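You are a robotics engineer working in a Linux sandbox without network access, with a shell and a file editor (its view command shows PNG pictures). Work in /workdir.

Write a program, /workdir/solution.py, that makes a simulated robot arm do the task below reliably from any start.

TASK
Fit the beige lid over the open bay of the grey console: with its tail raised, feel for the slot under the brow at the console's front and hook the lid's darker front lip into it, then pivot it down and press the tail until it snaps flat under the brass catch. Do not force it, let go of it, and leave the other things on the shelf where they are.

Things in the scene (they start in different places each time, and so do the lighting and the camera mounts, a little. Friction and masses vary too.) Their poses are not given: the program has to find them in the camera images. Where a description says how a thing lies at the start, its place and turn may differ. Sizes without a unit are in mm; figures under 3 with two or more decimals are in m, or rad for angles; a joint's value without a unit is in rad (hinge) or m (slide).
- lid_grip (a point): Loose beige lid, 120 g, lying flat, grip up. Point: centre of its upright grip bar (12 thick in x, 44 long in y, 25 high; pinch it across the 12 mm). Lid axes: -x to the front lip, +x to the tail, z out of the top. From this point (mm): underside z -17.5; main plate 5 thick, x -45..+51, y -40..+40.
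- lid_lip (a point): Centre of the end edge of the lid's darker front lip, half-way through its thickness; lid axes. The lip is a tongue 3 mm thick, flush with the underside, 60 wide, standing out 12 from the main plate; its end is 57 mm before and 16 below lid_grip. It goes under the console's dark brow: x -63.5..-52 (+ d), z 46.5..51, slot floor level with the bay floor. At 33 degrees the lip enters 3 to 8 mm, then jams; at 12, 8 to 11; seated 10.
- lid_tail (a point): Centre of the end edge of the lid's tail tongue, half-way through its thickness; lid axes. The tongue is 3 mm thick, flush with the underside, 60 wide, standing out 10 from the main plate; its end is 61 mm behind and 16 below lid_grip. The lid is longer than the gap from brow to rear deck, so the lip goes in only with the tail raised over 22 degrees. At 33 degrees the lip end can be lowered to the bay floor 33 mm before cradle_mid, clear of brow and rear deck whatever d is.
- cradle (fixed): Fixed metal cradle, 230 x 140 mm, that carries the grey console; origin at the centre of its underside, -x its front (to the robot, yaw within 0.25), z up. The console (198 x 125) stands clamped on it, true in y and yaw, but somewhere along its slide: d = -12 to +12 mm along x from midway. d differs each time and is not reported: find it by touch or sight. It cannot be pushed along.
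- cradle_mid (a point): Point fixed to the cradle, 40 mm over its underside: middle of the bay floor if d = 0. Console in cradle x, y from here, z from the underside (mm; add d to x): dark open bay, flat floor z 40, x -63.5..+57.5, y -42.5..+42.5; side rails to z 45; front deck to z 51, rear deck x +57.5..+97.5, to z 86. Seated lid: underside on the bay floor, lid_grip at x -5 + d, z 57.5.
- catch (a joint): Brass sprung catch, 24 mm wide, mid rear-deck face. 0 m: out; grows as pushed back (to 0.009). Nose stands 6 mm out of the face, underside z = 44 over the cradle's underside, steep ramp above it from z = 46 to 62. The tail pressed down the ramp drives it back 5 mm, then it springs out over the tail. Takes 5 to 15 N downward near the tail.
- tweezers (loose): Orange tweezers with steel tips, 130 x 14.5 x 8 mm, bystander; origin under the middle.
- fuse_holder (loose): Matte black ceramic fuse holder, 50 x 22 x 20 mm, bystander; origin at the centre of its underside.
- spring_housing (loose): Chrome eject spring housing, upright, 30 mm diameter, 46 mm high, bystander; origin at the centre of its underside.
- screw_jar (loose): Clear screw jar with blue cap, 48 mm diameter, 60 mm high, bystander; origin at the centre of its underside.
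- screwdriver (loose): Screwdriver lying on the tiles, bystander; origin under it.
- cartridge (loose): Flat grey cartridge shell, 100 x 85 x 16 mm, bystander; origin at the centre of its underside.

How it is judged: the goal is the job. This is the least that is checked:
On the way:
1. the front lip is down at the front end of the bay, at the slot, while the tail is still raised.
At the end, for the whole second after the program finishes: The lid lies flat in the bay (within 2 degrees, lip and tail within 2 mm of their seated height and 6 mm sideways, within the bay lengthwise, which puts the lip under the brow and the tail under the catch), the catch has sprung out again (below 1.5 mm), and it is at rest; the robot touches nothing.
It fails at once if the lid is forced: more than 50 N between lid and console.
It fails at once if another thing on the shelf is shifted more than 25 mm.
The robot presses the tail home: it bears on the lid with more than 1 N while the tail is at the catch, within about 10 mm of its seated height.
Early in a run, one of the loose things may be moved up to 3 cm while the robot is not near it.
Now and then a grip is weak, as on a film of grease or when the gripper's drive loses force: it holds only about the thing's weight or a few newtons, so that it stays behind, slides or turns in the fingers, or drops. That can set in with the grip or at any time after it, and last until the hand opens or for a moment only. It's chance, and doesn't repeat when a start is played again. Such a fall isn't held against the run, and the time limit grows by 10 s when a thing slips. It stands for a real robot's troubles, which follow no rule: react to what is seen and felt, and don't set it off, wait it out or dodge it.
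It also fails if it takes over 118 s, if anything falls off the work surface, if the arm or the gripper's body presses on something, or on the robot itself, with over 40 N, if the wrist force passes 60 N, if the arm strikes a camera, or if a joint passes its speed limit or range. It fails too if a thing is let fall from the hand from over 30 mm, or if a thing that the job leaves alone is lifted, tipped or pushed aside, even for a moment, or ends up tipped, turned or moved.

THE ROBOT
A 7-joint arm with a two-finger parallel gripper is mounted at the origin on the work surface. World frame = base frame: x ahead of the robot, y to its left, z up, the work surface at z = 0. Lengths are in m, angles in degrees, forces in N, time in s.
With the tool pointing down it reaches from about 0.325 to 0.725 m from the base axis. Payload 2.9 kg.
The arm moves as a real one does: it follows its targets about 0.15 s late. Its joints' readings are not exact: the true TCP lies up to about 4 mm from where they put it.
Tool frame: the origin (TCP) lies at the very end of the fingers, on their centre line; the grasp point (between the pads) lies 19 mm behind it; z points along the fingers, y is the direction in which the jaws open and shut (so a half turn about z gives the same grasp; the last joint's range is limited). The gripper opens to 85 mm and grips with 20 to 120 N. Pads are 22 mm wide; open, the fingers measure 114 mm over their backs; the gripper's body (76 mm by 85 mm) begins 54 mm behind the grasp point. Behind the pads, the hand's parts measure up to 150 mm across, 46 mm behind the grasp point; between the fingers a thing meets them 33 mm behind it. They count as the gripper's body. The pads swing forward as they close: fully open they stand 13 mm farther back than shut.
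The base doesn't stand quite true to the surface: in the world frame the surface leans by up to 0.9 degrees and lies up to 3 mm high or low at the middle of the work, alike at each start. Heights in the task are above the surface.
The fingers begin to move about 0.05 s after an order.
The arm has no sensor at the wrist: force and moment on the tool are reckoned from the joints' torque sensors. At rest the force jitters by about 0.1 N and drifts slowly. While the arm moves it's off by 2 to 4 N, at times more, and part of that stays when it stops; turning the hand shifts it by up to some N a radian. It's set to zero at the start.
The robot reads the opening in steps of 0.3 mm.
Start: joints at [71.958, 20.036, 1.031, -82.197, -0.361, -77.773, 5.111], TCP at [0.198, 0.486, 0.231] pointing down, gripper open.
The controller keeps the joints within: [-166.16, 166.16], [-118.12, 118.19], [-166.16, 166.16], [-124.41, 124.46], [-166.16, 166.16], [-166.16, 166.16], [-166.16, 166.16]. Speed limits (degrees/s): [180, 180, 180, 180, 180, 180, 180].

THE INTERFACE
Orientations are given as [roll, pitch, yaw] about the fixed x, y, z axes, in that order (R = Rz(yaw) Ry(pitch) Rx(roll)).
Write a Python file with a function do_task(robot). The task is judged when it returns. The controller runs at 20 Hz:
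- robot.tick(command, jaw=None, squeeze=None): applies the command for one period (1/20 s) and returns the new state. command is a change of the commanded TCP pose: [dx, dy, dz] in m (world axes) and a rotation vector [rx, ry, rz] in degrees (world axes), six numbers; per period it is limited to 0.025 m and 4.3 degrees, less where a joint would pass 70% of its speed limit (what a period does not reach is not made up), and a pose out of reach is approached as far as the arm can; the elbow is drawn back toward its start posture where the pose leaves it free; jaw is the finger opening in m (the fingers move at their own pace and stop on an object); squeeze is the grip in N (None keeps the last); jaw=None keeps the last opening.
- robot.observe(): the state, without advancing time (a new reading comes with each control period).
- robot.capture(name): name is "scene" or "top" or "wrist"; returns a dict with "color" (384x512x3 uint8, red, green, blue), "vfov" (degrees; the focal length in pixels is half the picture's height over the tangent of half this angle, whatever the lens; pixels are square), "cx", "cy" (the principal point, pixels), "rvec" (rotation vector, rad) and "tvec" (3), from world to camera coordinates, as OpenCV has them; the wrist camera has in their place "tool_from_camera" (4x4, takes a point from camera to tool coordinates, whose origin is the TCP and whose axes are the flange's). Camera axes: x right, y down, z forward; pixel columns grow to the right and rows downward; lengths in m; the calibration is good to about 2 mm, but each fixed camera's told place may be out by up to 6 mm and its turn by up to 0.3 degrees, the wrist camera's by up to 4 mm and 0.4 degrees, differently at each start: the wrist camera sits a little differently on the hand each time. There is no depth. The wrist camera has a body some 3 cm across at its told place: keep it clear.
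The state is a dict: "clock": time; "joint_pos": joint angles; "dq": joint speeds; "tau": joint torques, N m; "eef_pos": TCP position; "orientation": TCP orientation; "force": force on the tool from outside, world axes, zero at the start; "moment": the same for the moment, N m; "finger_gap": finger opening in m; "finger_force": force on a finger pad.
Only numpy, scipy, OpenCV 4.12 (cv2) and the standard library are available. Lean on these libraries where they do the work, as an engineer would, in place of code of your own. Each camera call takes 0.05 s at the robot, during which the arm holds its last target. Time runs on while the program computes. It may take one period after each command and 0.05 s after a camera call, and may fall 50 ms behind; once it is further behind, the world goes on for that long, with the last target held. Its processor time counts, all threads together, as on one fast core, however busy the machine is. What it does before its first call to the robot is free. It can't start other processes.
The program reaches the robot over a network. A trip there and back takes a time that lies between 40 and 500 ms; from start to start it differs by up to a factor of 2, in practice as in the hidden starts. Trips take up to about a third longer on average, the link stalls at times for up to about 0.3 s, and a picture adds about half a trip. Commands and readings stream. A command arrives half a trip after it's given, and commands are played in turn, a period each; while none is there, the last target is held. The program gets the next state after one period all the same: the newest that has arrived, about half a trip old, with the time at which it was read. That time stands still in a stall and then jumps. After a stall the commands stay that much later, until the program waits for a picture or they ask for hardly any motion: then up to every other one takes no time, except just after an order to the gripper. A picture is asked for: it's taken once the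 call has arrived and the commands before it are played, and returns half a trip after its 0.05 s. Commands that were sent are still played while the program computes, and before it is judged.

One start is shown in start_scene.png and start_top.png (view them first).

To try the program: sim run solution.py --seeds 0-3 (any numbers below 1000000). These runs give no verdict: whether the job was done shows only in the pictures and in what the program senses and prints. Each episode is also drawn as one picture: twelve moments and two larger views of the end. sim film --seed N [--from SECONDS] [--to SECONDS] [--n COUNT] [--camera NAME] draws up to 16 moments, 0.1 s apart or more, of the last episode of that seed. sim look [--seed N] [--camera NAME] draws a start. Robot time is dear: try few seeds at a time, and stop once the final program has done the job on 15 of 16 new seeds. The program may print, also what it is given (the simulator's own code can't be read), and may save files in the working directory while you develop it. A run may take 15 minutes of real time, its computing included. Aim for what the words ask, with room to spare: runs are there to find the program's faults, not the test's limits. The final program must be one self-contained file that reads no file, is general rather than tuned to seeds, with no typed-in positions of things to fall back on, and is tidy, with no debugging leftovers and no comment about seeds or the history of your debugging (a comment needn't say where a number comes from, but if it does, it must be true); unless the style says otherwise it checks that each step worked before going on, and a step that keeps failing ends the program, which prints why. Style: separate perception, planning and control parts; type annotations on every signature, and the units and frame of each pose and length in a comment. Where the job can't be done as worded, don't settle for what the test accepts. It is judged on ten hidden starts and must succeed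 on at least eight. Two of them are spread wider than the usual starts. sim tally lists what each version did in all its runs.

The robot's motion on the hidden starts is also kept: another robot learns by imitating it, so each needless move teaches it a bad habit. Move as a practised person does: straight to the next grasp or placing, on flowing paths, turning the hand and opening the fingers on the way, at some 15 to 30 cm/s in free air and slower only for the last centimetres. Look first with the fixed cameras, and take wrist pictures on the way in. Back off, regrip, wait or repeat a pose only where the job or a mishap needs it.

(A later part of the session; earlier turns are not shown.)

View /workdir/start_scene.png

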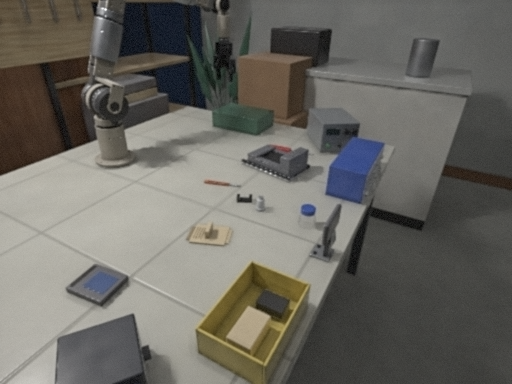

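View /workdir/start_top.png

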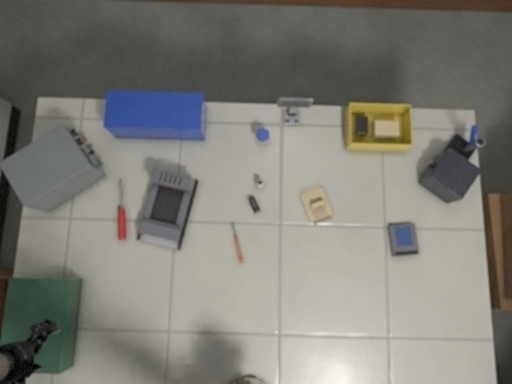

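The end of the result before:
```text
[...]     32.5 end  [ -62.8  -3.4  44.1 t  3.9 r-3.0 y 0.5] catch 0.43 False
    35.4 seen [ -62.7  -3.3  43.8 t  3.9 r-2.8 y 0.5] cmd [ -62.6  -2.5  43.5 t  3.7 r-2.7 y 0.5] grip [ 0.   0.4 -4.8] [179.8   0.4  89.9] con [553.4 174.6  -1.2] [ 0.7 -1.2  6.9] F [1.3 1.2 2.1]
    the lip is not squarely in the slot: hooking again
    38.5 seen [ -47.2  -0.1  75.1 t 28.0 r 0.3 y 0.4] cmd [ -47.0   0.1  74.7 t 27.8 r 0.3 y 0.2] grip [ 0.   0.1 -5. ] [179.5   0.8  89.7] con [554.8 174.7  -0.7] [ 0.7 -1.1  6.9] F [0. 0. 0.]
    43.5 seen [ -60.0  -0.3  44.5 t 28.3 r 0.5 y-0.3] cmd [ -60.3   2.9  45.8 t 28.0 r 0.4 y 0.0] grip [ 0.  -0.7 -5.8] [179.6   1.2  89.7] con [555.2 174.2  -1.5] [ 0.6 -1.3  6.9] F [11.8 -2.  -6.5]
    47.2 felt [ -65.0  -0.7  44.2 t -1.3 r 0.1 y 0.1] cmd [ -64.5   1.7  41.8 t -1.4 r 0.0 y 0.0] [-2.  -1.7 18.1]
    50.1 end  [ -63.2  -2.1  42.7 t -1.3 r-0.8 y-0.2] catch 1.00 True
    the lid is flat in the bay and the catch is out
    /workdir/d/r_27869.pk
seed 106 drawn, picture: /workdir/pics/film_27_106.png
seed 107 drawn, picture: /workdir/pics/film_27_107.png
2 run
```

```bash
cd /workdir && cat -n solution.py | sed -n 1,480p
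```

```bash
cd /workdir && cat -n solution.py | sed -n 480,960p; cat rec.txt; cat lg.py
```

```text
     1	"""Fit the lid into the console's bay: hook the lip under the brow, pivot, press the tail home.
     2	
     3	Units: metres, degrees, newtons and seconds, unless a comment says otherwise.
     4	A Pose is a 4x4 matrix; "a in b" takes points from frame a to frame b. Frames:
     5	  world    the robot's base, z up.
     6	  tool     origin at the TCP, z along the fingers, y along the jaws' travel.
     7	  lid      origin at the centre of the grip bar, -x to the lip, z out of the top.
     8	  console  origin at the cradle's underside, below cradle_mid shifted by the slide d;
     9	           -x to the front, z up.
    10	"""
    11	from __future__ import annotations
    12	
    13	from dataclasses import dataclass, replace
    14	from itertools import chain, product
    15	from typing import Any, Callable, Iterable, Iterator, Sequence
    16	
    17	import cv2
    18	import numpy as np
    19	from scipy.ndimage import convolve1d
    20	from scipy.optimize import least_squares
    21	from scipy.spatial.transform import Rotation
    22	
    23	cv2.setNumThreads(1)
    24	
    25	Array = np.ndarray
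    26	Pose = np.ndarray
    27	Triple = Sequence[float]
    28	MM = 1e-3  # m
    29	
    30	
    31	class StepFailed(Exception):
    32	    """A step did not have the result it should have; the message says why."""
    33	
    34	
    35	# ---------------------------------------------------------------------------- geometry
    36	
    37	def pose(position: Triple = (0, 0, 0), rpy: Triple = (0, 0, 0)) -> Pose:
    38	    """Pose from a position (m) and roll, pitch, yaw (degrees), both in the parent frame."""
    39	    matrix = np.eye(4)
    40	    matrix[:3, :3] = Rotation.from_euler("xyz", rpy, degrees=True).as_matrix()
    41	    matrix[:3, 3] = position
    42	    return matrix
    43	
    44	
    45	def angles(frame: Pose) -> Array:
    46	    """Roll, pitch, yaw (degrees) of a pose in its parent frame."""
    47	    return Rotation.from_matrix(frame[:3, :3]).as_euler("xyz", degrees=True)
    48	
    49	
    50	def inverse(frame: Pose) -> Pose:
    51	    return np.linalg.inv(frame)
    52	
    53	
    54	def transform(frame: Pose, points: Array) -> Array:
    55	    """Points (m) taken from a frame to its parent frame."""
    56	    return points @ frame[:3, :3].T + frame[:3, 3]
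    57	
    58	
    59	HALF_TURN = pose(rpy=(0, 0, 180))
    60	
    61	
    62	def boxes_mm(*rows: Sequence[float]) -> Array:
    63	    """Boxes (n, 3 axes, low/high; m) from rows of x0, x1, y0, y1, z0, z1 in mm."""
    64	    return np.array(rows, float).reshape(-1, 3, 2) * MM
    65	
    66	
    67	# Lid frame: main plate, lip, tail, grip bar.
    68	LID_BOXES = boxes_mm((-45, 51, -40, 40, -17.5, -12.5), (-57, -45, -30, 30, -17.5, -14.5),
    69	                     (51, 61, -30, 30, -17.5, -14.5), (-6, 6, -22, 22, -12.5, 12.5))
    70	# Console frame: body, front deck, brow, two rails, rear deck, catch.
    71	CONSOLE_BOXES = boxes_mm((-100.5, 97.5, -62.5, 62.5, 10, 40), (-100.5, -63.5, -62.5, 62.5, 40, 51),
    72	                         (-63.5, -52, -62.5, 62.5, 46.5, 51), (-63.5, 57.5, 42.5, 62.5, 40, 45),
    73	                         (-63.5, 57.5, -62.5, -42.5, 40, 45), (57.5, 97.5, -62.5, 62.5, 40, 86),
    74	                         (51.5, 57.5, -13, 13, 44, 62))
    75	OVERHANG_BOXES = CONSOLE_BOXES[[1, 2, 6]]  # the parts that can cover a lid in the bay
    76	LIP = np.array([-57, 0, -17.5]) * MM   # lid frame: middle of the lip's lower end edge
    77	FLOOR_Z = 40 * MM                      # console frame: floor of the bay and of the slot
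    78	BROW_X = -52 * MM                      # console frame: the brow's edge over the bay
    79	SLOT_HEIGHT = 6.5 * MM
    80	LIP_THICKNESS = 3 * MM
    81	SEATED_DEPTH = 10 * MM                 # how far the seated lip reaches under the brow
    82	
    83	
    84	@dataclass(frozen=True)
    85	class Hinge:
    86	    """How the lid stands in the console frame, told by the lower edge of its lip."""
    87	    x: float           # m
    88	    y: float           # m
    89	    z: float           # m
    90	    tilt: float        # degrees, tail up
    91	    roll: float = 0.0  # degrees
    92	    yaw: float = 0.0   # degrees
    93	
    94	    @staticmethod
    95	    def of(lid: Pose, console: Pose) -> Hinge:
    96	        """From the lid and the console, both in world."""
    97	        lid_in_console = inverse(console) @ lid
    98	        roll, pitch, yaw = angles(lid_in_console)
    99	        return Hinge(*transform(lid_in_console, LIP), -pitch, roll, yaw)
   100	
   101	    def lid(self, console: Pose) -> Pose:
   102	        """The lid in world, from the console in world."""
   103	        return console @ pose((self.x, self.y, self.z), (self.roll, -self.tilt, self.yaw)) @ pose(-LIP)
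   104	
   105	    @property
   106	    def hooked(self) -> bool:
   107	        """Is the lip in the slot under the brow?"""
   108	        return (BROW_X - 15 * MM < self.x < BROW_X - 1.5 * MM and abs(self.y) < 13 * MM
   109	                and self.z < FLOOR_Z + 7 * MM and abs(self.yaw) < 10)
   110	
   111	    @property
   112	    def ready(self) -> bool:
   113	        """Is the lip in the slot, so that the plate will pass, or has passed, between the rails?"""
   114	        centred = abs(self.y) < 3 * MM and abs(self.roll) < 2.2
   115	        return self.hooked and (centred or abs(self.tilt) < 2)
   116	
   117	
   118	# -------------------------------------------------------------------------- perception
   119	
   120	@dataclass(frozen=True)
   121	class Solid:
   122	    """Something that can hide an edge from the camera."""
   123	    frame: Pose   # in world
   124	    boxes: Array  # m, in that frame
   125	
   126	
   127	@dataclass(frozen=True)
   128	class Line:
   129	    """A straight edge of a model, in the model's frame."""
   130	    start: Triple           # mm
   131	    end: Triple             # mm
   132	    brighter: Triple | None  # unit direction to its brighter side; None if that varies
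   133	    weight: float = 1.0     # how far its place in the picture is trusted
   134	
   135	
   136	@dataclass(frozen=True)
   137	class Edges:
   138	    """Points along a model's edges, in the model's frame."""
   139	    points: Array    # (n, 3) m
   140	    along: Array     # (n, 3) unit direction of the edge
   141	    brighter: Array  # (n, 3) unit direction to the brighter side, zero if that varies
   142	    weight: Array    # (n,)
   143	
   144	    def where(self, keep: Array) -> Edges:
   145	        return Edges(self.points[keep], self.along[keep], self.brighter[keep], self.weight[keep])
   146	
   147	
   148	@dataclass(frozen=True)
   149	class Fit:
   150	    """A model fitted to a picture."""
   151	    frame: Pose     # model in world
   152	    support: float  # share of the visible edge points that the picture bears out
   153	
   154	
   155	class View:
   156	    """A calibrated picture."""
   157	
   158	    def __init__(self, shot: dict[str, Any], tool: Pose | None = None, gap: float = 0.0) -> None:
   159	        """For the wrist camera: tool is the tool in world, gap the finger opening (m)."""
   160	        self.color: Array = np.asarray(shot["color"], np.float32)
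   161	        focal = self.color.shape[0] / 2 / np.tan(np.radians(shot["vfov"]) / 2)  # pixels
   162	        self.intrinsics = np.array([[focal, 0, shot["cx"]], [0, focal, shot["cy"]], [0, 0, 1]])
   163	        self.hand: list[Solid] = []
   164	        if tool is None:
   165	            world_in_camera = pose(shot["tvec"])
   166	            world_in_camera[:3, :3] = Rotation.from_rotvec(shot["rvec"]).as_matrix()
   167	            self.camera: Pose = inverse(world_in_camera)  # in world
   168	        else:
   169	            self.camera = tool @ np.asarray(shot["tool_from_camera"])
   170	            inner, outer = gap / MM / 2 - 5, gap / MM / 2 + 20  # mm, tool y, with a margin
   171	            self.hand = [Solid(tool, boxes_mm((-16, 16, inner, outer, -50, 2),
   172	                                              (-16, 16, -outer, -inner, -50, 2),
   173	                                              (-14, 14, -outer - 25, outer + 25, -110, -45),
   174	                                              (-14, 14, -80, 80, -110, -62)))]
   175	        self.projection = self.intrinsics @ inverse(self.camera)[:3]
   176	        self.brightness = cv2.cvtColor(self.color, cv2.COLOR_RGB2GRAY) / 128
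   177	        self.warmth = (self.color[..., 0] - self.color[..., 2]) / 128
   178	
   179	    def project(self, points: Array) -> Array:
   180	        """Pixels (column, row) of points (m, world)."""
   181	        rays = points @ self.projection[:, :3].T + self.projection[:, 3]
   182	        return rays[..., :2] / rays[..., 2:]
   183	
   184	    def sees(self, points: Array, solids: Sequence[Solid]) -> Array:
   185	        """Which points (m, world) are in the picture and behind neither a solid nor the hand."""
   186	        pixels = self.project(points)
   187	        seen = np.all((pixels > 4) & (pixels < np.array(self.color.shape[1::-1]) - 5), axis=1)
   188	        for solid in (*solids, *self.hand):
   189	            to_solid = inverse(solid.frame)
   190	            eye = transform(to_solid, self.camera[:3, 3])
   191	            rays = transform(to_solid, points) - eye + 1e-12
   192	            crossings = (solid.boxes - eye[:, None])[None] / rays[:, None, :, None]
   193	            enter, leave = crossings.min(3).max(2), crossings.max(3).min(2)
   194	            seen &= ~np.any((enter < np.minimum(leave, 1.0) - 0.002) & (leave > 0), axis=1)
   195	        return seen
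   196	
   197	    def plan(self, plane: Pose, size: tuple[int, int], step: float) -> Array:
   198	        """The picture redrawn on the xy plane of a pose (in world): columns along x and rows
   199	        along y from its origin, step (m) apart; size is columns, rows."""
   200	        homography = self.projection @ plane[:, [0, 1, 3]] @ np.diag([step, step, 1.0])
   201	        return cv2.warpPerspective(self.color, homography, size, borderMode=cv2.BORDER_REPLICATE,
   202	                                   flags=cv2.INTER_LINEAR | cv2.WARP_INVERSE_MAP)
   203	
   204	
   205	def sample(image: Array, pixels: Array) -> Array:
   206	    """Interpolated values of a one-channel image at pixels (n, ..., column/row)."""
   207	    grid = pixels.reshape(len(pixels), -1, 2).astype(np.float32)
   208	    values = cv2.remap(image, grid, None, cv2.INTER_LINEAR, borderMode=cv2.BORDER_REPLICATE)
   209	    return values.reshape(pixels.shape[:-1])
   210	
   211	
   212	def make_edges(lines: Sequence[Line]) -> Edges:
   213	    """Points about 5 mm apart along the lines."""
   214	    samples = []
   215	    for line in lines:
   216	        span = np.subtract(line.end, line.start)  # mm
   217	        length = np.linalg.norm(span)
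   218	        count = max(1, int(length / 5))
   219	        samples += [((line.start + span * (i + 0.5) / count) * MM, span / length,
   220	                     line.brighter or (0, 0, 0), line.weight) for i in range(count)]
   221	    return Edges(*(np.array(column) for column in zip(*samples)))
   222	
   223	
   224	def lid_lines(eye: Array) -> list[Line]:
   225	    """The lid's outline as seen from eye (m, lid frame), the lip's root and the four stripes."""
   226	    corners = [(-57, -30), (-45, -30), (-45, -40), (51, -40), (51, -30), (61, -30)]  # mm
   227	    corners += [(x, -y) for x, y in reversed(corners)]
   228	    lines = [Line((-45, -28, -12.5), (-45, 28, -12.5), (1, 0, 0))]
   229	    for a, b in zip(corners, corners[1:] + corners[:1]):
   230	        top = -12.5 if 40 in (abs(a[1]), abs(b[1])) else -14.5
   231	        side_shows = np.dot((a[1] - b[1], b[0] - a[0]), eye[:2] / MM - a) < 0
   232	        # Where a side face shows, its top or its bottom edge may be the clearer one.
   233	        z, weight = ((top - 17.5) / 2, 0.3) if side_shows else (top, 1.0)
   234	        lines.append(Line((*a, z), (*b, z), None, weight))
   235	    for x, side in product((-38, -31, -24, -17), (-1, 1)):
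   236	        lines.append(Line((x + 1.5 * side, -22, -12.3), (x + 1.5 * side, 22, -12.3), (side, 0, 0)))
   237	        lines.append(Line((x - 1, 25 * side, -12.3), (x + 1, 25 * side, -12.3), (0, side, 0), 2.5))
   238	    return lines
   239	
   240	
   241	def console_lines(eye: Array) -> list[Line]:
   242	    """The console's clear edges as seen from eye (m, console frame)."""
   243	    far = -62.5 if eye[1] > 0 else 62.5  # mm, y of the side away from the camera
   244	    return [Line((-52, -41, 51), (-52, 41, 51), (-1, 0, 0)),
   245	            Line((-64.2, -60, 51), (-64.2, 60, 51), (-1, 0, 0)),
   246	            Line((-100.5, -58, 51), (-100.5, 58, 51), None),
   247	            Line((-46, 42.5, 45), (55, 42.5, 45), (0, 1, 0)),
   248	            Line((-46, -42.5, 45), (55, -42.5, 45), (0, -1, 0)),
   249	            Line((57.5, -40, 40), (57.5, 40, 40), (1, 0, 0)),
   250	            Line((97.5, -60, 86), (97.5, 60, 86), None),
   251	            Line((-98, far, 51), (-54, far, 51), None),
   252	            Line((-48, far, 45), (55, far, 45), None)]
   253	
   254	
   255	@dataclass(frozen=True)
   256	class Model:
   257	    """A thing's shape and the edges by which it is found."""
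   258	    boxes: Array                          # m, own frame
   259	    lines: Callable[[Array], list[Line]]  # from the camera's place (m, own frame)
   260	
   261	    def visible(self, view: View, frame: Pose, others: Sequence[Solid]) -> Edges:
   262	        """The edge points that show with the thing at frame (in world)."""
   263	        edges = make_edges(self.lines(transform(inverse(frame), view.camera[:3, 3])))
   264	        return edges.where(view.sees(transform(frame, edges.points), [Solid(frame, self.boxes), *others]))
   265	
   266	
   267	LID = Model(LID_BOXES, lid_lines)
   268	CONSOLE = Model(CONSOLE_BOXES, console_lines)
   269	
   270	
   271	def edge_slopes(view: View, frame: Pose, edges: Edges, offsets: Array) -> tuple[Array, Array, Array]:
   272	    """For each edge point of a model at frame (in world): its pixel, the unit normal there, and
   273	    the picture's rise per pixel at the offsets (pixels) along that normal."""
   274	    pixels = view.project(transform(frame, edges.points))
   275	    tangent = view.project(transform(frame, edges.points + MM * edges.along)) - pixels
   276	    tangent /= np.linalg.norm(tangent, axis=1, keepdims=True)
   277	    normal = tangent[:, ::-1] * (-1, 1)
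   278	    uphill = view.project(transform(frame, edges.points + MM * edges.brighter)) - pixels
   279	    normal[np.sum(normal * uphill, axis=1) < 0] *= -1
   280	    strip = (pixels[:, None, None] + offsets[:, None, None] * normal[:, None, None]
   281	             + np.linspace(-1.5, 1.5, 4)[:, None] * tangent[:, None, None])
   282	    step = 0.75 * normal[:, None, None]
   283	    light, warm = ((sample(image, strip + step) - sample(image, strip - step)).mean(2) / 1.5
   284	                   for image in (view.brightness, view.warmth))
   285	    return pixels, normal, np.where(edges.brighter.any(1)[:, None], light, np.hypot(light, warm))
   286	
   287	
   288	def match_edges(view: View, frame: Pose, edges: Edges, reach: float) -> tuple[Array, Array, Array]:
   289	    """The picture's edge within reach (pixels) of each point: pixel, normal, and whether found."""
   290	    offsets = np.arange(-reach, reach + 0.25, 0.5)
   291	    pixels, normal, slopes = edge_slopes(view, frame, edges, offsets)
   292	    best = np.argmax(slopes[:, 1:-1] * (1 - 0.4 * (offsets[1:-1] / reach) ** 2), axis=1) + 1
   293	    before, peak, after = (slopes[np.arange(len(best)), best + k] for k in (-1, 0, 1))
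   294	    fraction = np.clip(0.5 * (after - before) / np.maximum(2 * peak - before - after, 1e-6), -1, 1)
   295	    return pixels + (offsets[best] + 0.5 * fraction)[:, None] * normal, normal, peak > 0.02
   296	
   297	
   298	def shift_onto_edges(view: View, frame: Pose, edges: Edges, reach: int) -> Pose:
   299	    """The model (in world) moved across the picture, by up to reach pixels, to where its edges
   300	    are best borne out."""
   301	    offsets = np.arange(-1.5 * reach - 2, 1.5 * reach + 2)
   302	    _, normal, slopes = edge_slopes(view, frame, edges, offsets)
   303	    evidence = cv2.dilate(np.clip(slopes, 0, 0.12), np.ones((1, 3), np.uint8))
   304	    evidence[~edges.brighter.any(1)] *= 0.5
   305	    shifts = np.mgrid[-reach:reach + 1, -reach:reach + 1].reshape(2, -1).T
   306	    index = np.rint(normal @ shifts.T - offsets[0]).astype(int)
   307	    shift = shifts[np.argmax(np.take_along_axis(evidence, index, axis=1).sum(0))]
   308	    depth = transform(inverse(view.camera) @ frame, edges.points.mean(0))[2]
   309	    return pose(view.camera[:3, :2] @ shift * depth / view.intrinsics[0, 0]) @ frame
   310	
   311	
   312	def refine(view: View, start: Pose, edges: Edges, spread: Array) -> Fit:
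   313	    """Fit a model's edges to the picture, from start (in world). spread is the doubt about start
   314	    along (m) and about (degrees) its own axes."""
   315	
   316	    def moved(change: Array) -> Pose:
   317	        return start @ pose(*(change * spread).reshape(2, 3))
   318	
   319	    def misses(change: Array, found: Array, normal: Array) -> Array:
   320	        return np.sum((view.project(transform(moved(change), edges.points)) - found) * normal, axis=1)
   321	
   322	    def costs(change: Array, found: Array, normal: Array, weight: Array, tolerance: float) -> Array:
   323	        error = misses(change, found, normal) / tolerance
   324	        return np.concatenate([weight * np.sign(error) * np.sqrt(np.log1p(error ** 2)), change])
   325	
   326	    best = np.zeros(6)
   327	    for reach in (7, 4, 2):  # pixels
   328	        found, normal, ok = match_edges(view, moved(best), edges, reach)
   329	        best = least_squares(costs, best, method="lm", max_nfev=8, xtol=1e-3, ftol=1e-3,
   330	                             args=(found, normal, ok * edges.weight, reach / 4)).x
   331	    found, normal, ok = match_edges(view, moved(best), edges, 3)
   332	    ok &= np.abs(misses(best, found, normal)) < 0.8
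   333	    return Fit(moved(best), float(np.average(ok, weights=edges.weight)))
   334	
   335	
   336	def fit_model(view: View, model: Model, starts: Iterable[Pose], spread: Array, reach: int,
   337	              others: Sequence[Solid] = ()) -> Fit:
   338	    """The best fit from several starts (in world), each up to reach pixels out; see refine."""
   339	    best = Fit(np.eye(4), 0.0)
   340	    for start in starts:
   341	        edges = model.visible(view, start, others)
   342	        if len(edges.points) >= 25:
   343	            start = shift_onto_edges(view, start, edges, reach)
   344	            edges = model.visible(view, start, others)
   345	        if len(edges.points) >= 25:
   346	            best = max(best, refine(view, start, edges, spread), key=lambda fit: fit.support)
   347	        if best.support > 0.88:
   348	            break
   349	    return best
   350	
   351	
   352	def at_depths(view: View, frame: Pose, offsets: Sequence[float]) -> Iterator[Pose]:
   353	    """A pose (in world) moved away from the camera by each of the offsets (m)."""
   354	    ray = frame[:3, 3] - view.camera[:3, 3]
   355	    return (pose(ray / np.linalg.norm(ray) * offset) @ frame for offset in offsets)
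   356	
   357	
   358	def find_console(view: View) -> Pose:
   359	    """The console in world, roughly, from the top camera: a dark bay in a grey body on pale tiles."""
   360	    step, margin = 4 * MM, 9  # m per cell; cells of the template that lie beyond the bay's rim
   361	    x, y = np.meshgrid(np.arange(-30, 31) * step, np.arange(-23, 24) * step)  # m, console frame
   362	
   363	    def outside(middle: float, half_length: float, half_width: float) -> Array:
   364	        """0 within a rectangle (m, console frame), 1 beyond it."""
   365	        distance = np.maximum(np.abs(x - middle) - half_length, np.abs(y) - half_width)
   366	        return np.clip(0.5 + distance / step, 0, 1).astype(np.float32)
   367	
   368	    bay = outside(0.003, 0.055, 0.0425)
   369	    body = outside(0.003, 0.063, 0.05) * (1 - outside(0.0, 0.095, 0.06))
   370	    outline = outside(0.0, 0.107, 0.068)
   371	    tiles = outside(0.0, 0.112, 0.078)
   372	    inner = np.s_[margin:-margin, margin:-margin]
   373	    matches = []
   374	    for yaw in range(-30, 31, 3):
   375	        corner = pose((0.55, 0, 0.045), (0, 0, yaw)) @ pose((-0.5, -0.66, 0))  # the plan in world
   376	        plan = cv2.cvtColor(view.plan(corner, (250, 330), step), cv2.COLOR_RGB2GRAY)
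   377	        on_body, around = (cv2.matchTemplate(plan, ring / ring.sum(), cv2.TM_CCORR) for ring in (body, tiles))
   378	        stands_out = np.clip((1 - on_body / (around + 1)) / 0.2, 0, 1)
   379	        scores = stands_out * (0.6 * cv2.matchTemplate(plan[inner], bay[inner], cv2.TM_CCOEFF_NORMED)
   380	                               + 0.4 * cv2.matchTemplate(plan, outline, cv2.TM_CCOEFF_NORMED))
   381	        _, score, _, (column, row) = cv2.minMaxLoc(scores)
   382	        matches.append((score, corner @ pose((column * step - x[0, 0], row * step - y[0, 0], -0.045))))
   383	    score, console = max(matches, key=lambda match: match[0])
   384	    if score < 0.45:
   385	        raise StepFailed("the top camera shows no console")
   386	    return console
   387	
   388	
   389	def beige_outlines(view: View) -> list[Array]:
   390	    """Outlines (n, 2 pixels) of the picture's beige patches."""
   391	    colors = view.color[::4, ::4].reshape(-1, 3)
   392	    tiles = np.median(colors[colors.sum(1) >= np.median(colors.sum(1))], axis=0)
   393	    red, green, blue = cv2.split(view.color / tiles)
   394	    warmth = red - blue
   395	    beige = ((red > 0.25) & (warmth > 0.11 * red) & (warmth < 0.48 * red)
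   396	             & (red - green > 0.1 * warmth) & (red - green < 0.65 * warmth))
   397	    mask = cv2.morphologyEx(beige.astype(np.uint8), cv2.MORPH_OPEN, np.ones((4, 4), np.uint8))
   398	    contours, _ = cv2.findContours(mask, cv2.RETR_EXTERNAL, cv2.CHAIN_APPROX_SIMPLE)
   399	    return [c[:, 0].astype(np.float32) - 0.5 for c in contours if cv2.contourArea(c) > 250]
   400	
   401	
   402	def lid_from_outline(view: View, outline: Array, plane: Pose) -> tuple[Pose, Array]:
   403	    """Take an outline (pixels) as a lid whose plate lies in the xy plane of a pose (in world).
   404	    Returns the lid in world, up to a half turn, and its length and width over the true ones."""
   405	    to_plane = np.linalg.inv(view.projection @ plane[:, [0, 1, 3]])
   406	    points = cv2.perspectiveTransform(outline[None], to_plane)[0] / MM
   407	    centre, size, yaw = cv2.minAreaRect(points)
   408	    if size[0] < size[1]:
   409	        size, yaw = size[::-1], yaw + 90
   410	    lid = plane @ pose((centre[0] * MM, centre[1] * MM, 13 * MM), (0, 0, yaw))
   411	    return lid, np.array(size) / (118, 80)
   412	
   413	
   414	def find_lid(view: View) -> Pose:
   415	    """The lid in world, roughly, from the top camera: the beige patch within the arm's reach that
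   416	    is most nearly its size. Its darker end is the lip."""
   417	    candidates = []
   418	    for outline in beige_outlines(view):
   419	        lid, scale = lid_from_outline(view, outline, pose((0, 0, 5 * MM)))
   420	        if 0.25 < np.linalg.norm(lid[:2, 3]) < 0.8:
   421	            candidates.append((np.abs(np.log(scale + 1e-6)).sum(), lid))
   422	    mismatch, lid = min(candidates, key=lambda c: c[0], default=(np.inf, None))
   423	    if mismatch > 0.8:
   424	        raise StepFailed("the top camera shows no lid")
   425	    blue = view.plan(lid @ pose((-0.054, -0.024, -0.013)), (55, 25), 2 * MM)[..., 2]
   426	    return lid if blue[:, :4].mean() < blue[:, -4:].mean() else lid @ HALF_TURN
   427	
   428	
   429	def lid_starts(view: View, outline: Array) -> Iterator[Pose]:
   430	    """Lid poses (in world) that would give this outline (pixels): lying flat first, then leaning."""
   431	    flat, _ = lid_from_outline(view, outline, pose((0, 0, 5 * MM)))
   432	    yield from (flat, flat @ HALF_TURN)
   433	    leans = [(0, 0), (0, 14), (0, -14), (14, 0), (-14, 0), (0, 28), (0, -28), (28, 0), (-28, 0)]
   434	    for lean in leans + list(product((18, -18), repeat=2)):
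   435	        lid, scale = lid_from_outline(view, outline, flat @ pose((0, 0, -13 * MM), (*lean, 0)))
   436	        lid[:3, 3] = view.camera[:3, 3] + (lid[:3, 3] - view.camera[:3, 3]) / np.sqrt(scale.prod())
   437	        yield from (lid, lid @ HALF_TURN)
   438	
   439	
   440	def locate_loose_lid(view: View, console: Pose, left_at: Pose | None = None) -> Pose:
   441	    """The lid in world from a wrist picture, wherever it lies with its grip up. The console may
   442	    hide part of it; left_at is where the hand left it, if it did (both in world)."""
   443	    outlines = sorted((o for o in beige_outlines(view) if cv2.contourArea(o) > 1500),
   444	                      key=lambda o: np.linalg.norm(o.mean(0) - view.intrinsics[:2, 2]))
   445	    starts = chain([] if left_at is None else at_depths(view, left_at, (0, -0.007)),
   446	                   *(lid_starts(view, outline) for outline in outlines[:2]))
   447	    fit = fit_model(view, LID, starts, np.array([0.01, 0.01, 0.01, 3, 3, 5]), 12,
   448	                    [Solid(console, OVERHANG_BOXES)])
   449	    if fit.support < 0.75:
   450	        raise StepFailed("the wrist camera shows no lid with its grip up")
   451	    level = fit.frame[2, 2] > np.cos(np.radians(2.5))  # the fit cannot tell so small a lean
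   452	    return pose(fit.frame[:3, 3], (0, 0, angles(fit.frame)[2])) if level else fit.frame
   453	
   454	
   455	def locate_held_lid(view: View, expected: Pose, console: Pose) -> Pose:
   456	    """The held lid in world from a wrist picture; it may have slid or rolled in the pads from
   457	    the expected pose. The console may hide its lip (both in world)."""
   458	    starts = (start for roll in (0, 12, -12)
   459	              for start in at_depths(view, expected @ pose(rpy=(roll, 0, 0)), (0, 0.008, -0.008)))
   460	    fit = fit_model(view, LID, starts, np.array([0.005, 0.005, 0.006, 1.0, 0.4, 0.5]), 18,
   461	                    [Solid(console, OVERHANG_BOXES)])
   462	    if fit.support < 0.7:
   463	        raise StepFailed("the lid does not show in the fingers")
   464	    return fit.frame
   465	
   466	
   467	def locate_console(view: View, expected: Pose, lid: Pose, rough: bool) -> Pose:
   468	    """The console in world from a wrist picture in which the lid hides part of it. rough says
   469	    that the expected pose is the top camera's (both poses in world)."""
   470	    spread = [0.01, 0.01, 0.006, 0.6, 0.6, 3] if rough else [0.004, 0.004, 0.003, 0.2, 0.3, 0.3]
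   471	    cover = Solid(lid, LID_BOXES + np.array([-2, 2]) * MM)
   472	    starts = (start for yaw in ((0, 3, -3) if rough else (0,))
   473	              for start in at_depths(view, expected @ pose(rpy=(0, 0, yaw)), (0, 0.007, -0.007)))
   474	    fit = fit_model(view, CONSOLE, starts, np.array(spread), 34 if rough else 8, [cover])
   475	    if fit.support < 0.7:
   476	        raise StepFailed("the wrist camera shows no console where it should be")
   477	    return fit.frame
   478	
   479	
   480	def catch_showing(view: View, console: Pose) -> float:
```

```text
   480	def catch_showing(view: View, console: Pose) -> float:
   481	    """The share of the catch's ramp that shows as brass; all of it when the catch has sprung out
   482	    over the tail. console is in world."""
   483	    ramp = np.array([(51.5 + 6 * u, y, 46 + 16 * u)  # mm, console frame
   484	                     for u, y in product(np.linspace(0.05, 0.9, 12), range(-8, 9, 4))]) * MM
   485	    pixels = view.project(transform(console, ramp))[:, None]
   486	    red, blue = sample(view.color[..., 0], pixels), sample(view.color[..., 2], pixels)
   487	    return float(np.mean(red - blue > 0.38 * red))
   488	
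   489	
   490	# ---------------------------------------------------------------------------- planning
   491	
   492	PERIOD = 0.05            # s
   493	FREE_SPEED = 0.25        # m/s
   494	TURN_SPEED = 60.0        # degrees/s
   495	HOOK_TILT = 28.0         # degrees
   496	PRESS_TILT = -1.2        # degrees: commanded a little past flat, which puts the load on the tail
   497	OPEN_GAP = 0.042         # m
   498	SQUEEZE = 70.0           # N
   499	CARRY_Z = 0.125          # m, world: TCP height at which the lid clears the rear deck and loose things
   500	LOOK_Z = 0.1             # m, world: TCP height for looking at the lid on the surface
   501	CHECK_Z = 0.125          # m, world: the same for the lid in the bay
   502	SEARCH_Z = 0.16          # m, world: the same for a fallen lid, which may lie on something
   503	GRASP = pose((0, 0, -6 * MM), (180, 0, 90))  # tool in lid: fingertips 6.5 mm above the plate
   504	VIEWING = Hinge(BROW_X + 7 * MM, 0.0, 0.075, HOOK_TILT)  # over the bay, on the way in
   505	
   506	Leg = tuple[Pose, float]  # tool in world at the leg's end, speed (m/s)
   507	
   508	
   509	def flowing_path(start: Pose, legs: Sequence[Leg], blend: float) -> list[Pose]:
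   510	    """Tool poses (in world), one per period, along straight legs whose start, corners and end
   511	    are rounded over blend (s). The hand never turns through yaw 180, behind the robot."""
   512	    knots = np.array([[*p[:3, 3], *angles(p)] for p in [start] + [leg[0] for leg in legs]])
   513	    knots[:, 3] %= 360
   514	    steps = np.diff(knots, axis=0)
   515	    durations = np.maximum(np.linalg.norm(steps[:, :3], axis=1) / [leg[1] for leg in legs],
   516	                           np.linalg.norm(steps[:, 3:], axis=1) / TURN_SPEED)
   517	    times = np.concatenate([[0], np.cumsum(durations + 1e-6)])
   518	    half = round(blend / 2 / PERIOD)
   519	    clock = np.arange(1 - half, np.ceil(times[-1] / PERIOD) + half + 1) * PERIOD
   520	    straight = np.column_stack([np.interp(clock, times, column) for column in knots.T])
   521	    window = np.hanning(2 * half + 3)[1:-1]
   522	    return [pose(row[:3], row[3:])
   523	            for row in convolve1d(straight, window / window.sum(), axis=0, mode="nearest")]
   524	
   525	
   526	def raised(frame: Pose, height: float) -> Pose:
   527	    """A pose (in world) moved straight up by height (m)."""
   528	    return pose((0, 0, height)) @ frame
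   529	
   530	
   531	def bearing(frame: Pose) -> float:
   532	    """Direction (degrees) from the robot's base to a pose in world."""
   533	    return float(np.degrees(np.arctan2(frame[1, 3], frame[0, 3])))
   534	
   535	
   536	def grasp_on(lid: Pose, console: Pose, yaw_now: float) -> Pose:
   537	    """Tool in world on the lid's bar (lid and console in world). Of the two ways round, the one
   538	    that turns the hand less from yaw_now (degrees) to the end of the job, and keeps the last joint
   539	    off its limit both at the lid and at the console."""
   540	    console_yaw = angles(console)[2]
   541	
   542	    def effort(tool: Pose) -> float:
   543	        yaw, final = angles(tool)[2], angles(console @ inverse(lid) @ tool)[2]
   544	        joint_at_lid = bearing(lid) - yaw
   545	        # Tilting the hand about doubles the joint's share in reaching a console set askew.
   546	        joint_at_console = 2.2 * (bearing(console) - console_yaw) - (final - console_yaw)
   547	        return (abs(yaw - yaw_now) + abs(final - yaw) + 10 * max(0, abs(joint_at_console) - 145)
   548	                + 50 * max(0, abs(joint_at_lid) - 148, abs(yaw) - 160))
   549	
   550	    return min(lid @ GRASP, lid @ HALF_TURN @ GRASP, key=effort)
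   551	
   552	
   553	def lid_viewpoint(lid: Pose, yaw: float, z: float) -> Pose:
   554	    """Tool in world, upright at yaw (degrees) and height z (m, world), over a lid (in world) that
   555	    it leaves in clear view of the wrist camera."""
   556	    return pose((*lid[:2, 3], z), (180, 0, yaw)) @ pose((-0.01, 0, 0))
   557	
   558	
   559	def carry_legs(tool: Pose, goal: Pose) -> list[Leg]:
   560	    """Straight up past the loose things, across, and gently down to the goal, so that the arm is
   561	    steady when it arrives (tools in world)."""
   562	    clear = raised(tool, max(0.09 - tool[2, 3], 0.05))
   563	    over = raised(goal, max(CARRY_Z - goal[2, 3], 0.035))
   564	    crest = clear.copy()
   565	    crest[:2, 3] += 0.2 * (goal[:2, 3] - tool[:2, 3])
   566	    crest[2, 3] = max(CARRY_Z, clear[2, 3])
   567	    return [(clear, 0.16), (crest, FREE_SPEED), (over, FREE_SPEED),
   568	            (raised(goal, 0.01), 0.1), (goal, 0.04)]
   569	
   570	
   571	def slot_depth(tilt: float) -> float:
   572	    """How far (m) the lip can reach under the brow at a tilt (degrees)."""
   573	    angle = np.radians(max(tilt, 1.0))
   574	    return min((SLOT_HEIGHT - LIP_THICKNESS / np.cos(angle)) / np.tan(angle), SEATED_DEPTH + 0.5 * MM)
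   575	
   576	
   577	def arm_give(frame: Pose) -> float:
   578	    """About how far (m per N) the arm yields to an upward force at a pose (in world)."""
   579	    return float(frame[0, 3] ** 2 + frame[1, 3] ** 2) / 1850
   580	
   581	
   582	def pivot_path(start: Hinge, seen: Hinge, end_tilt: float, sink: float) -> Iterator[Hinge]:
   583	    """Lid poses, one per period, that lower the tail to end_tilt (degrees) while the lip follows
   584	    the slot in. start is the commanded stand and seen the true one, which gives floor and brow.
   585	    On the catch the lip is commanded up to sink (m) below the floor, to load the lid."""
   586	    brow = min(seen.x + slot_depth(seen.tilt), BROW_X + 1 * MM)  # m, console x
   587	    at, ease = start, 0.0
   588	    while at.tilt > end_tilt:
   589	        ease = min(1.0, ease + PERIOD / 0.4)
   590	        rate = np.interp(at.tilt, (4, 20), (8.0, 15.0)) * ease  # degrees/s, slower on the catch
   591	        tilt = at.tilt - rate * PERIOD
   592	        x = brow - slot_depth(tilt) + 0.3 * MM
   593	        z = seen.z - np.interp(tilt, (PRESS_TILT, 6), (sink, 0.7 * MM))
   594	        at = Hinge(start.x + ease * (x - start.x), start.y * (1 - ease), start.z + ease * (z - start.z),
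   595	                   tilt, start.roll * (1 - ease), start.yaw * (1 - ease))
   596	        yield at
   597	
   598	
   599	def unhook_path(start: Hinge) -> list[Hinge]:
   600	    """Waypoints that raise the tail while the lip backs out of the slot."""
   601	    tilts = [tilt for tilt in (12.0, 18.0, 24.0) if tilt > start.tilt]
   602	    backing = [replace(start, x=max(start.x, BROW_X - slot_depth(tilt) + 1.5 * MM), tilt=tilt)
   603	               for tilt in tilts]
   604	    return backing + [replace(start, x=max(start.x, BROW_X + 5 * MM), z=start.z + 1.5 * MM, tilt=HOOK_TILT)]
   605	
   606	
   607	# ----------------------------------------------------------------------------- control
   608	
   609	FORCE_LIMIT = 35.0  # N on the tool: more than any step needs
   610	PRESS_FORCE = 18.0  # N: the catch takes up to 15
   611	ATTEMPTS = 5
   612	LAST_START = 88.0   # s: no attempt is begun after this
   613	
   614	
   615	class Arm:
   616	    """The robot, driven by absolute tool poses. Its readings follow the commands by up to 1 s."""
   617	
   618	    def __init__(self, robot: Any) -> None:
   619	        self.robot = robot
   620	        self.state: dict[str, Any] = robot.observe()
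   621	        self.target: Pose = self.tool   # commanded tool in world
   622	        self.zero: Array = np.zeros(3)  # N, world axes: the reading with nothing touched
   623	
   624	    @property
   625	    def tool(self) -> Pose:
   626	        """Measured tool in world."""
   627	        return pose(self.state["eef_pos"], self.state["orientation"])
   628	
   629	    @property
   630	    def force(self) -> Array:
   631	        """Contact force on the tool (N, world axes)."""
   632	        return np.asarray(self.state["force"]) - self.zero
   633	
   634	    @property
   635	    def gap(self) -> float:
   636	        """Finger opening (m)."""
   637	        return self.state["finger_gap"]
   638	
   639	    def loaded(self, limit: float) -> bool:
   640	        """Is the contact force over limit (N)?"""
   641	        return bool(np.linalg.norm(self.force) > limit)
   642	
   643	    def tick(self, target: Pose, jaw: float | None = None) -> None:
   644	        """Command a tool pose (in world), and a finger opening (m), for one period."""
   645	        turn = Rotation.from_matrix(target[:3, :3] @ self.target[:3, :3].T).as_rotvec(degrees=True)
   646	        change = np.concatenate([target[:3, 3] - self.target[:3, 3], turn])
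   647	        self.state = self.robot.tick(change, jaw=jaw, squeeze=None if jaw is None else SQUEEZE)
   648	        self.target = target
   649	
   650	    def move(self, legs: Sequence[Leg], jaw: float | None = None,
   651	             abort: Callable[[], bool] | None = None, blend: float = 0.8) -> bool:
   652	        """Follow the legs, rounded over blend (s), setting the jaws (m) on the way.
   653	        False if abort cut the move short."""
   654	        for i, target in enumerate(flowing_path(self.target, legs, blend)):
   655	            self.tick(target, jaw if i == 0 else None)
   656	            if abort and abort():
   657	                return False
   658	        return True
   659	
   660	    def wait(self, seconds: float, jaw: float | None = None,
   661	             until: Callable[[], bool] | None = None) -> bool:
   662	        """Hold still, setting the jaws (m). True as soon as the condition holds."""
   663	        for i in range(round(seconds / PERIOD)):
   664	            self.tick(self.target, jaw if i == 0 else None)
   665	            if until and until():
   666	                return True
   667	        return False
   668	
   669	    def picture(self) -> dict[str, Any]:
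   670	        """A wrist picture once the arm has stopped swinging, and the reading that goes with it."""
   671	        self.wait(0.4)
   672	        shot = self.robot.capture("wrist")
   673	        self.state = self.robot.observe()
   674	        return shot
   675	
   676	    def look(self, touching: bool = False) -> View:
   677	        """A wrist view from the commanded pose. In free air this also zeroes the force, and first
   678	        makes up any motion that the controller left out."""
   679	        shot = self.picture()
   680	        if not touching:
   681	            goal, short = self.target, inverse(self.target) @ self.tool
   682	            if np.linalg.norm(short[:3, 3]) > 10 * MM or np.linalg.norm(angles(short)) > 3:
   683	                self.target = self.tool
   684	                self.move([(goal, 0.1)])
   685	                shot = self.picture()
   686	            self.zero = np.asarray(self.state["force"])
   687	        return View(shot, self.tool, self.gap)
   688	
   689	
   690	class LidFitter:
   691	    """The steps of the job. Each raises StepFailed if it did not work."""
   692	
   693	    def __init__(self, robot: Any) -> None:
   694	        self.arm = Arm(robot)
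   695	        self.start: Pose = self.arm.tool        # tool in world, out of the top camera's way
   696	        top = View(robot.capture("top"))
   697	        self.console: Pose = find_console(top)  # in world
   698	        self.console_rough = True               # until a wrist picture has shown it
   699	        self.lid: Pose = find_lid(top)          # in world, where it lies or last lay
   700	        self.free_spot: Pose | None = None      # lid in world where it was first picked up
   701	        self.grip: Pose = GRASP                 # tool in lid
   702	        self.gripping = False
   703	        self.trim = 0.0                         # m, console y: added to the commanded lid
   704	
   705	    def tool_for(self, hinge: Hinge) -> Pose:
   706	        """Tool in world that holds the lid so."""
   707	        return hinge.lid(self.console) @ self.grip
   708	
   709	    def hinge(self, tool: Pose) -> Hinge:
   710	        """How the held lid stands with the tool there (in world)."""
   711	        return Hinge.of(tool @ inverse(self.grip), self.console)
   712	
   713	    def reaction(self) -> Array:
   714	        """Force of the console on the lid (N, console axes)."""
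   715	        return self.console[:3, :3].T @ self.arm.force
   716	
   717	    def dropped(self) -> bool:
   718	        return self.arm.gap < 7 * MM
   719	
   720	    def in_trouble(self) -> bool:
   721	        return self.dropped() or self.arm.loaded(FORCE_LIMIT)
   722	
   723	    def check_hold(self) -> None:
   724	        if self.dropped():
   725	            raise StepFailed("the lid slipped out of the fingers")
   726	        if self.arm.loaded(FORCE_LIMIT):
   727	            raise StepFailed("the lid is blocked")
   728	
   729	    def grasp(self) -> Pose:
   730	        """Tool in world on the loose lid's bar."""
   731	        return grasp_on(self.lid, self.console, angles(self.arm.target)[2])
   732	
   733	    def look_at_lid(self, yaw: float, z: float, left_at: Pose | None = None) -> View:
   734	        """Find the loose lid exactly, with the hand at yaw (degrees) and height z (m, world) over
   735	        where it should be. left_at is where the hand left it (in world), if it did."""
   736	        arm = self.arm
   737	        legs = [(lid_viewpoint(self.lid, yaw, z), FREE_SPEED)]
   738	        if arm.target[2, 3] < z - 0.04:
   739	            legs.insert(0, (arm.target @ pose((0, 0, -0.03)), 0.12))
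   740	        arm.move(legs, jaw=OPEN_GAP)
   741	        view = arm.look()
   742	        self.lid = locate_loose_lid(view, self.console, left_at)
   743	        return view
   744	
   745	    def search_for_lid(self, yaw: float, z: float, left_at: Pose | None = None) -> View:
   746	        """As look_at_lid; if the lid is not there, ask the top camera where it went."""
   747	        try:
   748	            return self.look_at_lid(yaw, z, left_at)
   749	        except StepFailed as failure:
   750	            print(f"{failure}: searching with the top camera")
   751	        self.arm.move([(self.start, FREE_SPEED)])
   752	        self.lid = find_lid(View(self.arm.robot.capture("top")))
   753	        return self.look_at_lid(angles(self.grasp())[2], SEARCH_Z)
   754	
   755	    def pick(self) -> None:
   756	        """Pinch the lid's bar."""
   757	        arm = self.arm
   758	        if self.lid[2, 2] < np.cos(np.radians(42)):
   759	            raise StepFailed("the lid leans too steeply to be grasped")
   760	        grasp = self.grasp()
   761	        self.grip = inverse(self.lid) @ grasp
   762	        legs = [(grasp @ pose((0, 0, -0.04)), 0.18), (grasp @ pose((0, 0, -0.012)), 0.12), (grasp, 0.04)]
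   763	        if not arm.move(legs, jaw=OPEN_GAP, abort=lambda: arm.loaded(15), blend=0.5):
   764	            raise StepFailed("the hand met something on the way to the grip")
   765	        pinched = arm.wait(2.0, jaw=0.0, until=lambda: arm.gap < 15 * MM and arm.state["finger_force"] > 20)
   766	        if not pinched or self.dropped():
   767	            raise StepFailed("the fingers have no hold on the bar")
   768	        self.gripping = True
   769	        if self.free_spot is None:
   770	            self.free_spot = self.lid
   771	
   772	    def carry(self) -> None:
   773	        """Bring the lid over the bay, tail raised."""
   774	        self.arm.move(carry_legs(self.arm.target, self.tool_for(VIEWING)), abort=self.in_trouble)
   775	        self.check_hold()
   776	
   777	    def sight(self, touching: bool) -> Hinge:
   778	        """Measure the held lid and the console in one picture, so that the errors of the camera's
   779	        mount and of the joints are the same for both."""
   780	        view = self.arm.look(touching)
   781	        self.check_hold()
   782	        tool = self.arm.tool
   783	        lid = locate_held_lid(view, tool @ inverse(self.grip), self.console)
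   784	        console = locate_console(view, self.console, lid, self.console_rough)
   785	        # The bar is midway between the pads; any offset seen there is the camera's.
   786	        centring = pose(-(inverse(tool) @ lid)[1, 3] * tool[:3, 1])
   787	        self.console, self.console_rough = centring @ console, False
   788	        self.grip = inverse(centring @ lid) @ tool
   789	        slide, height = self.grip[1:3, 3]  # m, lid frame
   790	        if abs(slide) > 18 * MM or height > 3 * MM or self.grip[2, 2] > -np.cos(np.radians(15)):
   791	            raise StepFailed("the lid has slid too far in the fingers")
   792	        return self.hinge(tool)
   793	
   794	    def hold_at(self, hinge: Hinge) -> None:
   795	        """Command the held lid to stand so for one period. Friction drags the arm sideways, so
   796	        the command is trimmed until the measured lid is in the middle of the bay."""
   797	        drift = self.hinge(self.arm.tool).y
   798	        self.trim = float(np.clip(self.trim - 0.6 * drift * PERIOD, -2.5 * MM, 2.5 * MM))
   799	        self.arm.tick(self.tool_for(replace(hinge, y=hinge.y + self.trim)))
   800	        self.check_hold()
   801	
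   802	    def feel_for_floor(self) -> Hinge:
   803	        """Lower the lip behind the brow until the bay floor is felt. Returns where that is."""
   804	        at = replace(VIEWING, z=FLOOR_Z + 2.5 * MM)
   805	        self.arm.move([(self.tool_for(replace(at, z=FLOOR_Z + 12 * MM)), 0.08), (self.tool_for(at), 0.03)],
   806	                      blend=0.5)
   807	        self.trim = 0.0
   808	        while at.z > FLOOR_Z - 12 * MM:
   809	            felt = self.hinge(self.arm.tool)
   810	            if self.reaction()[2] > 2.5 and felt.z < FLOOR_Z + 15 * MM:
   811	                return replace(at, z=felt.z + 0.6 * MM)
   812	            at = replace(at, x=max(at.x - 0.006 * PERIOD, BROW_X + 4 * MM), z=at.z - 0.0035 * PERIOD)
   813	            if felt.z > FLOOR_Z + 8 * MM:
   814	                self.trim = 0.0  # the reading is still from the way down
   815	            self.hold_at(at)
   816	        raise StepFailed("the bay floor was not felt")
   817	
   818	    def feel_for_slot(self, at: Hinge) -> None:
   819	        """Slide the lip along the floor from at, under the brow, until the slot stops it."""
   820	        jam = BROW_X - slot_depth(HOOK_TILT)
   821	        highest = at.z + 1.5 * MM
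   822	        drag = 0.0  # N: floor friction and the reading's drift
   823	        while at.x > jam - 16 * MM:
   824	            felt = self.hinge(self.arm.tool)
   825	            back, _, up = self.reaction()
   826	            if felt.x > BROW_X + 2 * MM:
   827	                drag = back
   828	            elif back > drag + (3.0 if felt.x < BROW_X - 2 * MM else 6.0):
   829	                eased = replace(at, x=max(at.x, felt.x - 1 * MM), y=self.trim)
   830	                self.arm.move([(self.tool_for(eased), 0.05)], blend=0.1)
   831	                return
   832	            creeping = at.x < jam - 1.5 * MM
   833	            lift = 0.0015 if creeping and up > 6 else 0.0  # m/s: a lip that bears hard drags
   834	            at = replace(at, x=at.x - (0.003 if creeping else 0.016) * PERIOD,
   835	                         z=min(at.z + lift * PERIOD, highest))
   836	            self.hold_at(at)
   837	        raise StepFailed("the slot was not felt")
   838	
   839	    def hook(self) -> Hinge:
   840	        """From over the bay, hook the lip under the brow. Returns how the lid then stands."""
   841	        self.sight(touching=False)
   842	        self.feel_for_slot(self.feel_for_floor())
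   843	        return self.sight(touching=True)
   844	
   845	    def unhook(self) -> None:
   846	        """Take the lip out of the slot, and the lid back over the bay."""
   847	        start = self.hinge(self.arm.tool)
   848	        backing = unhook_path(start) if start.hooked else [replace(start, z=start.z + 15 * MM)]
   849	        legs = [(self.tool_for(hinge), 0.025) for hinge in backing] + [(self.tool_for(VIEWING), 0.06)]
   850	        self.arm.move(legs, abort=self.in_trouble, blend=0.3)
   851	        self.check_hold()
   852	
   853	    def pivot(self, seen: Hinge, end_tilt: float) -> Hinge:
   854	        """Lower the tail about the lip, from how it is seen to stand to end_tilt (degrees).
   855	        Returns the last commanded stand."""
   856	        at = self.hinge(self.arm.target)
   857	        self.trim = 0.0
   858	        sink = PRESS_FORCE * arm_give(self.console) + LIP[0] * np.radians(-PRESS_TILT)  # m, at the lip
   859	        for at in pivot_path(at, seen, end_tilt, sink):
   860	            self.hold_at(at)
   861	        return at
   862	
   863	    def press(self, at: Hinge) -> None:
   864	        """Bear down on the tail from at, until the lid is flat under more force than the catch
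   865	        takes. The load grows slowly, and only once the readings have caught up with the pivot."""
   866	        for tick in range(round(5.0 / PERIOD)):
   867	            flat, bearing_down = self.hinge(self.arm.tool).tilt < 0.7, self.reaction()[2] > PRESS_FORCE
   868	            if flat and bearing_down:
   869	                return
   870	            if not bearing_down and (flat or tick * PERIOD > 1.0):
   871	                at = replace(at, z=at.z - 6.0 * arm_give(self.console) * PERIOD)  # 6 N/s
   872	            self.hold_at(at)
   873	        raise StepFailed("the tail did not come to bear")
   874	
   875	    def fit(self) -> None:
   876	        """From the lid seen lying to its tail pressed home."""
   877	        lies_hooked = Hinge.of(self.lid, self.console).hooked
   878	        self.pick()
   879	        if lies_hooked:
   880	            seen = self.sight(touching=True)
   881	        else:
   882	            self.carry()
   883	            seen = self.hook()
   884	        if not seen.ready:
   885	            print("the lip is not squarely in the slot: hooking again")
   886	            self.unhook()
   887	            seen = self.hook()
   888	        if not seen.ready:
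   889	            raise StepFailed("the lip does not go squarely into the slot")
   890	        self.press(self.pivot(seen, PRESS_TILT))
   891	
   892	    def ease_off(self) -> None:
   893	        """Take the load off: command the hand to just above where it is, and no more past flat."""
   894	        arm = self.arm
   895	        held = self.hinge(arm.tool)
   896	        eased = self.tool_for(replace(held, tilt=0.0)) if held.hooked and held.tilt < 0 else arm.tool
   897	        eased[:3, 3] = raised(arm.tool, 1.5 * MM)[:3, 3]
   898	        arm.move([(eased, 0.05)], blend=0.2)
   899	        arm.wait(1.2 if arm.loaded(FORCE_LIMIT) else 0.1)
   900	
   901	    def set_down(self) -> None:
   902	        """Bring the held lid to rest: if it is hooked, with its tail just over the catch, or else
   903	        on the surface where it first lay."""
   904	        arm = self.arm
   905	        self.ease_off()
   906	        held = self.hinge(arm.tool)
   907	        if held.hooked:
   908	            self.pivot(held, 10.0)
   909	            arm.wait(0.8)
   910	            return
   911	        resting = min(self.free_spot @ self.grip, self.free_spot @ HALF_TURN @ self.grip,
   912	                      key=lambda tool: abs(angles(tool)[2] - bearing(tool)))
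   913	        arm.move(carry_legs(arm.target, raised(resting, 0.012)), abort=self.in_trouble)
   914	        self.check_hold()
   915	        arm.zero = np.asarray(arm.state["force"])
   916	        arm.move([(raised(resting, -0.008), 0.006)], abort=lambda: self.dropped() or arm.force[2] > 4)
   917	
   918	    def let_go(self) -> View:
   919	        """Leave the lid where it is supported, open the fingers, draw back and look at it."""
   920	        arm = self.arm
   921	        held = self.hinge(arm.tool)
   922	        if self.gripping and not self.dropped() and not (held.hooked and held.tilt < 14):
   923	            try:
   924	                self.set_down()
   925	            except StepFailed as failure:
   926	                if not (self.dropped() or self.hinge(arm.tool).hooked):
   927	                    raise
   928	                print(failure)
   929	        in_bay = self.hinge(arm.tool).hooked
   930	        if self.gripping:
   931	            self.lid = arm.tool @ inverse(self.grip)
   932	        if in_bay or not (self.gripping and self.dropped()):
   933	            self.ease_off()
   934	        arm.wait(0.2, jaw=OPEN_GAP)
   935	        self.gripping = False
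   936	        yaw = angles(arm.tool)[2]
   937	        return self.search_for_lid(yaw, CHECK_Z, self.lid) if in_bay else self.search_for_lid(yaw, SEARCH_Z)
   938	
   939	    def is_home(self, view: View) -> bool:
   940	        """Does the picture show the lid flat in the bay with the catch out over its tail?"""
   941	        if np.linalg.norm(self.lid[:2, 3] - self.console[:2, 3]) > 0.04:
   942	            return False
   943	        try:
   944	            self.console = locate_console(view, self.console, self.lid, self.console_rough)
   945	            self.console_rough = False
   946	        except StepFailed as failure:
   947	            print(f"{failure}: keeping its last pose")
   948	        seen = Hinge.of(self.lid, self.console)
   949	        return seen.hooked and abs(seen.tilt) < 2.5 and catch_showing(view, self.console) > 0.7
   950	
   951	    def run(self) -> None:
   952	        """Look, fit and let go, until the lid is seen to be home."""
   953	        self.search_for_lid(angles(self.grasp())[2], LOOK_Z)
   954	        for _ in range(ATTEMPTS):
   955	            try:
   956	                self.fit()
   957	            except StepFailed as failure:
   958	                print(failure)
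   959	            if self.is_home(self.let_go()):
   960	                return

_task=do_task
_H=lambda h:'[%6.1f %5.1f %5.1f t%5.1f r%4.1f y%4.1f]'%(h.x*1e3,h.y*1e3,h.z*1e3,h.tilt,h.roll,h.yaw)
_jobs=[];_i=LidFitter.__init__;_s=LidFitter.sight;_h=LidFitter.is_home;_l=LidFitter.let_go
def _init(s,r): _jobs.append(s);s.keep=None;_i(s,r)
def _sight(s,touching):
    h=_s(s,touching);s.keep=(s.console,s.grip)
    print('%.1f'%s.arm.state['clock'],'seen',_H(h),'cmd',_H(s.hinge(s.arm.target)),'grip',s.grip[:3,3]*1e3,angles(s.grip),'con',s.console[:3,3]*1e3,angles(s.console),'F',s.reaction());return h
def _home(s,v):
    r=_h(s,v);print('%.1f'%s.arm.state['clock'],'end ',_H(Hinge.of(s.lid,s.console)),'catch %.2f'%catch_showing(v,s.console),r);return r
def _let(s):
    print('%.1f'%s.arm.state['clock'],'felt',_H(s.hinge(s.arm.tool)),'cmd',_H(s.hinge(s.arm.target)),s.reaction());return _l(s)
LidFitter.__init__=_init;LidFitter.sight=_sight;LidFitter.is_home=_home;LidFitter.let_go=_let
class Rec:
    def __init__(s,r): s.r=r;s.log=[];s.shots=[];s.cmd=None
    def observe(s): return s.r.observe()
    def tick(s,c,jaw=None,squeeze=None):
        if '_fault' in globals(): jaw,squeeze=_fault(_jobs[0],jaw,squeeze)
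        st=s.r.tick(c,jaw=jaw,squeeze=squeeze);s.log.append((np.array(c),jaw,st));return st
    def capture(s,n):
        c=s.r.capture(n);s.shots.append((n,c,s.r.observe(),len(s.log)));return c
def do_task(robot):
    import pickle,traceback
    np.set_printoptions(precision=1,suppress=True,linewidth=200)
    r=Rec(robot);s0=robot.observe()
    try: _task(r)
    except Exception: print(traceback.format_exc())
    finally:
        name='/workdir/d/r_%05d.pk'%(int(abs(r.shots[0][1]['tvec'][0])*1e8)%100000)
        pickle.dump((s0,r.shots,r.log,_jobs[0].keep),open(name,'wb'));print(name)
from solution import *
import pickle,sys
np.set_printoptions(precision=1,suppress=True,linewidth=220,formatter={'float':lambda x:'%6.1f'%x})
H=lambda h:'[%6.1f %5.1f %5.1f t%5.1f r%4.1f y%4.1f]'%(h.x*1e3,h.y*1e3,h.z*1e3,h.tilt,h.roll,h.yaw)
s0,shots,log,(C,G)=pickle.load(open(sys.argv[1],'rb'))
T=pose(s0['eef_pos'],s0['orientation']);sh={s[3]:s for s in shots};first=shots[2][3];z=shots[2][2]['force'];m0=shots[2][2]['moment']
def row(s):
    M=pose(s['eef_pos'],s['orientation']);return round(s['clock'],2),H(Hinge.of(M@inverse(G),C)),C[:3,:3].T@(s['force']-z),'My%.2f'%(C[:3,:3].T@(s['moment']-m0))[1],round(s['finger_gap']*1e3,1),round(s['finger_force']),s['joint_pos']
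k=int(sys.argv[2]) if len(sys.argv)>2 else 3
for i,(c,j,s) in enumerate(log):
    T=T.copy();T[:3,3]+=c[:3];T[:3,:3]=Rotation.from_rotvec(c[3:],degrees=True).as_matrix()@T[:3,:3]
    if i>first-14 and i%k==0: print(i,H(Hinge.of(T@inverse(G),C)),*row(s))
    if i+1 in sh and i+1>=first: print('PIC',H(Hinge.of(T@inverse(G),C)),*row(sh[i+1][2]))
```

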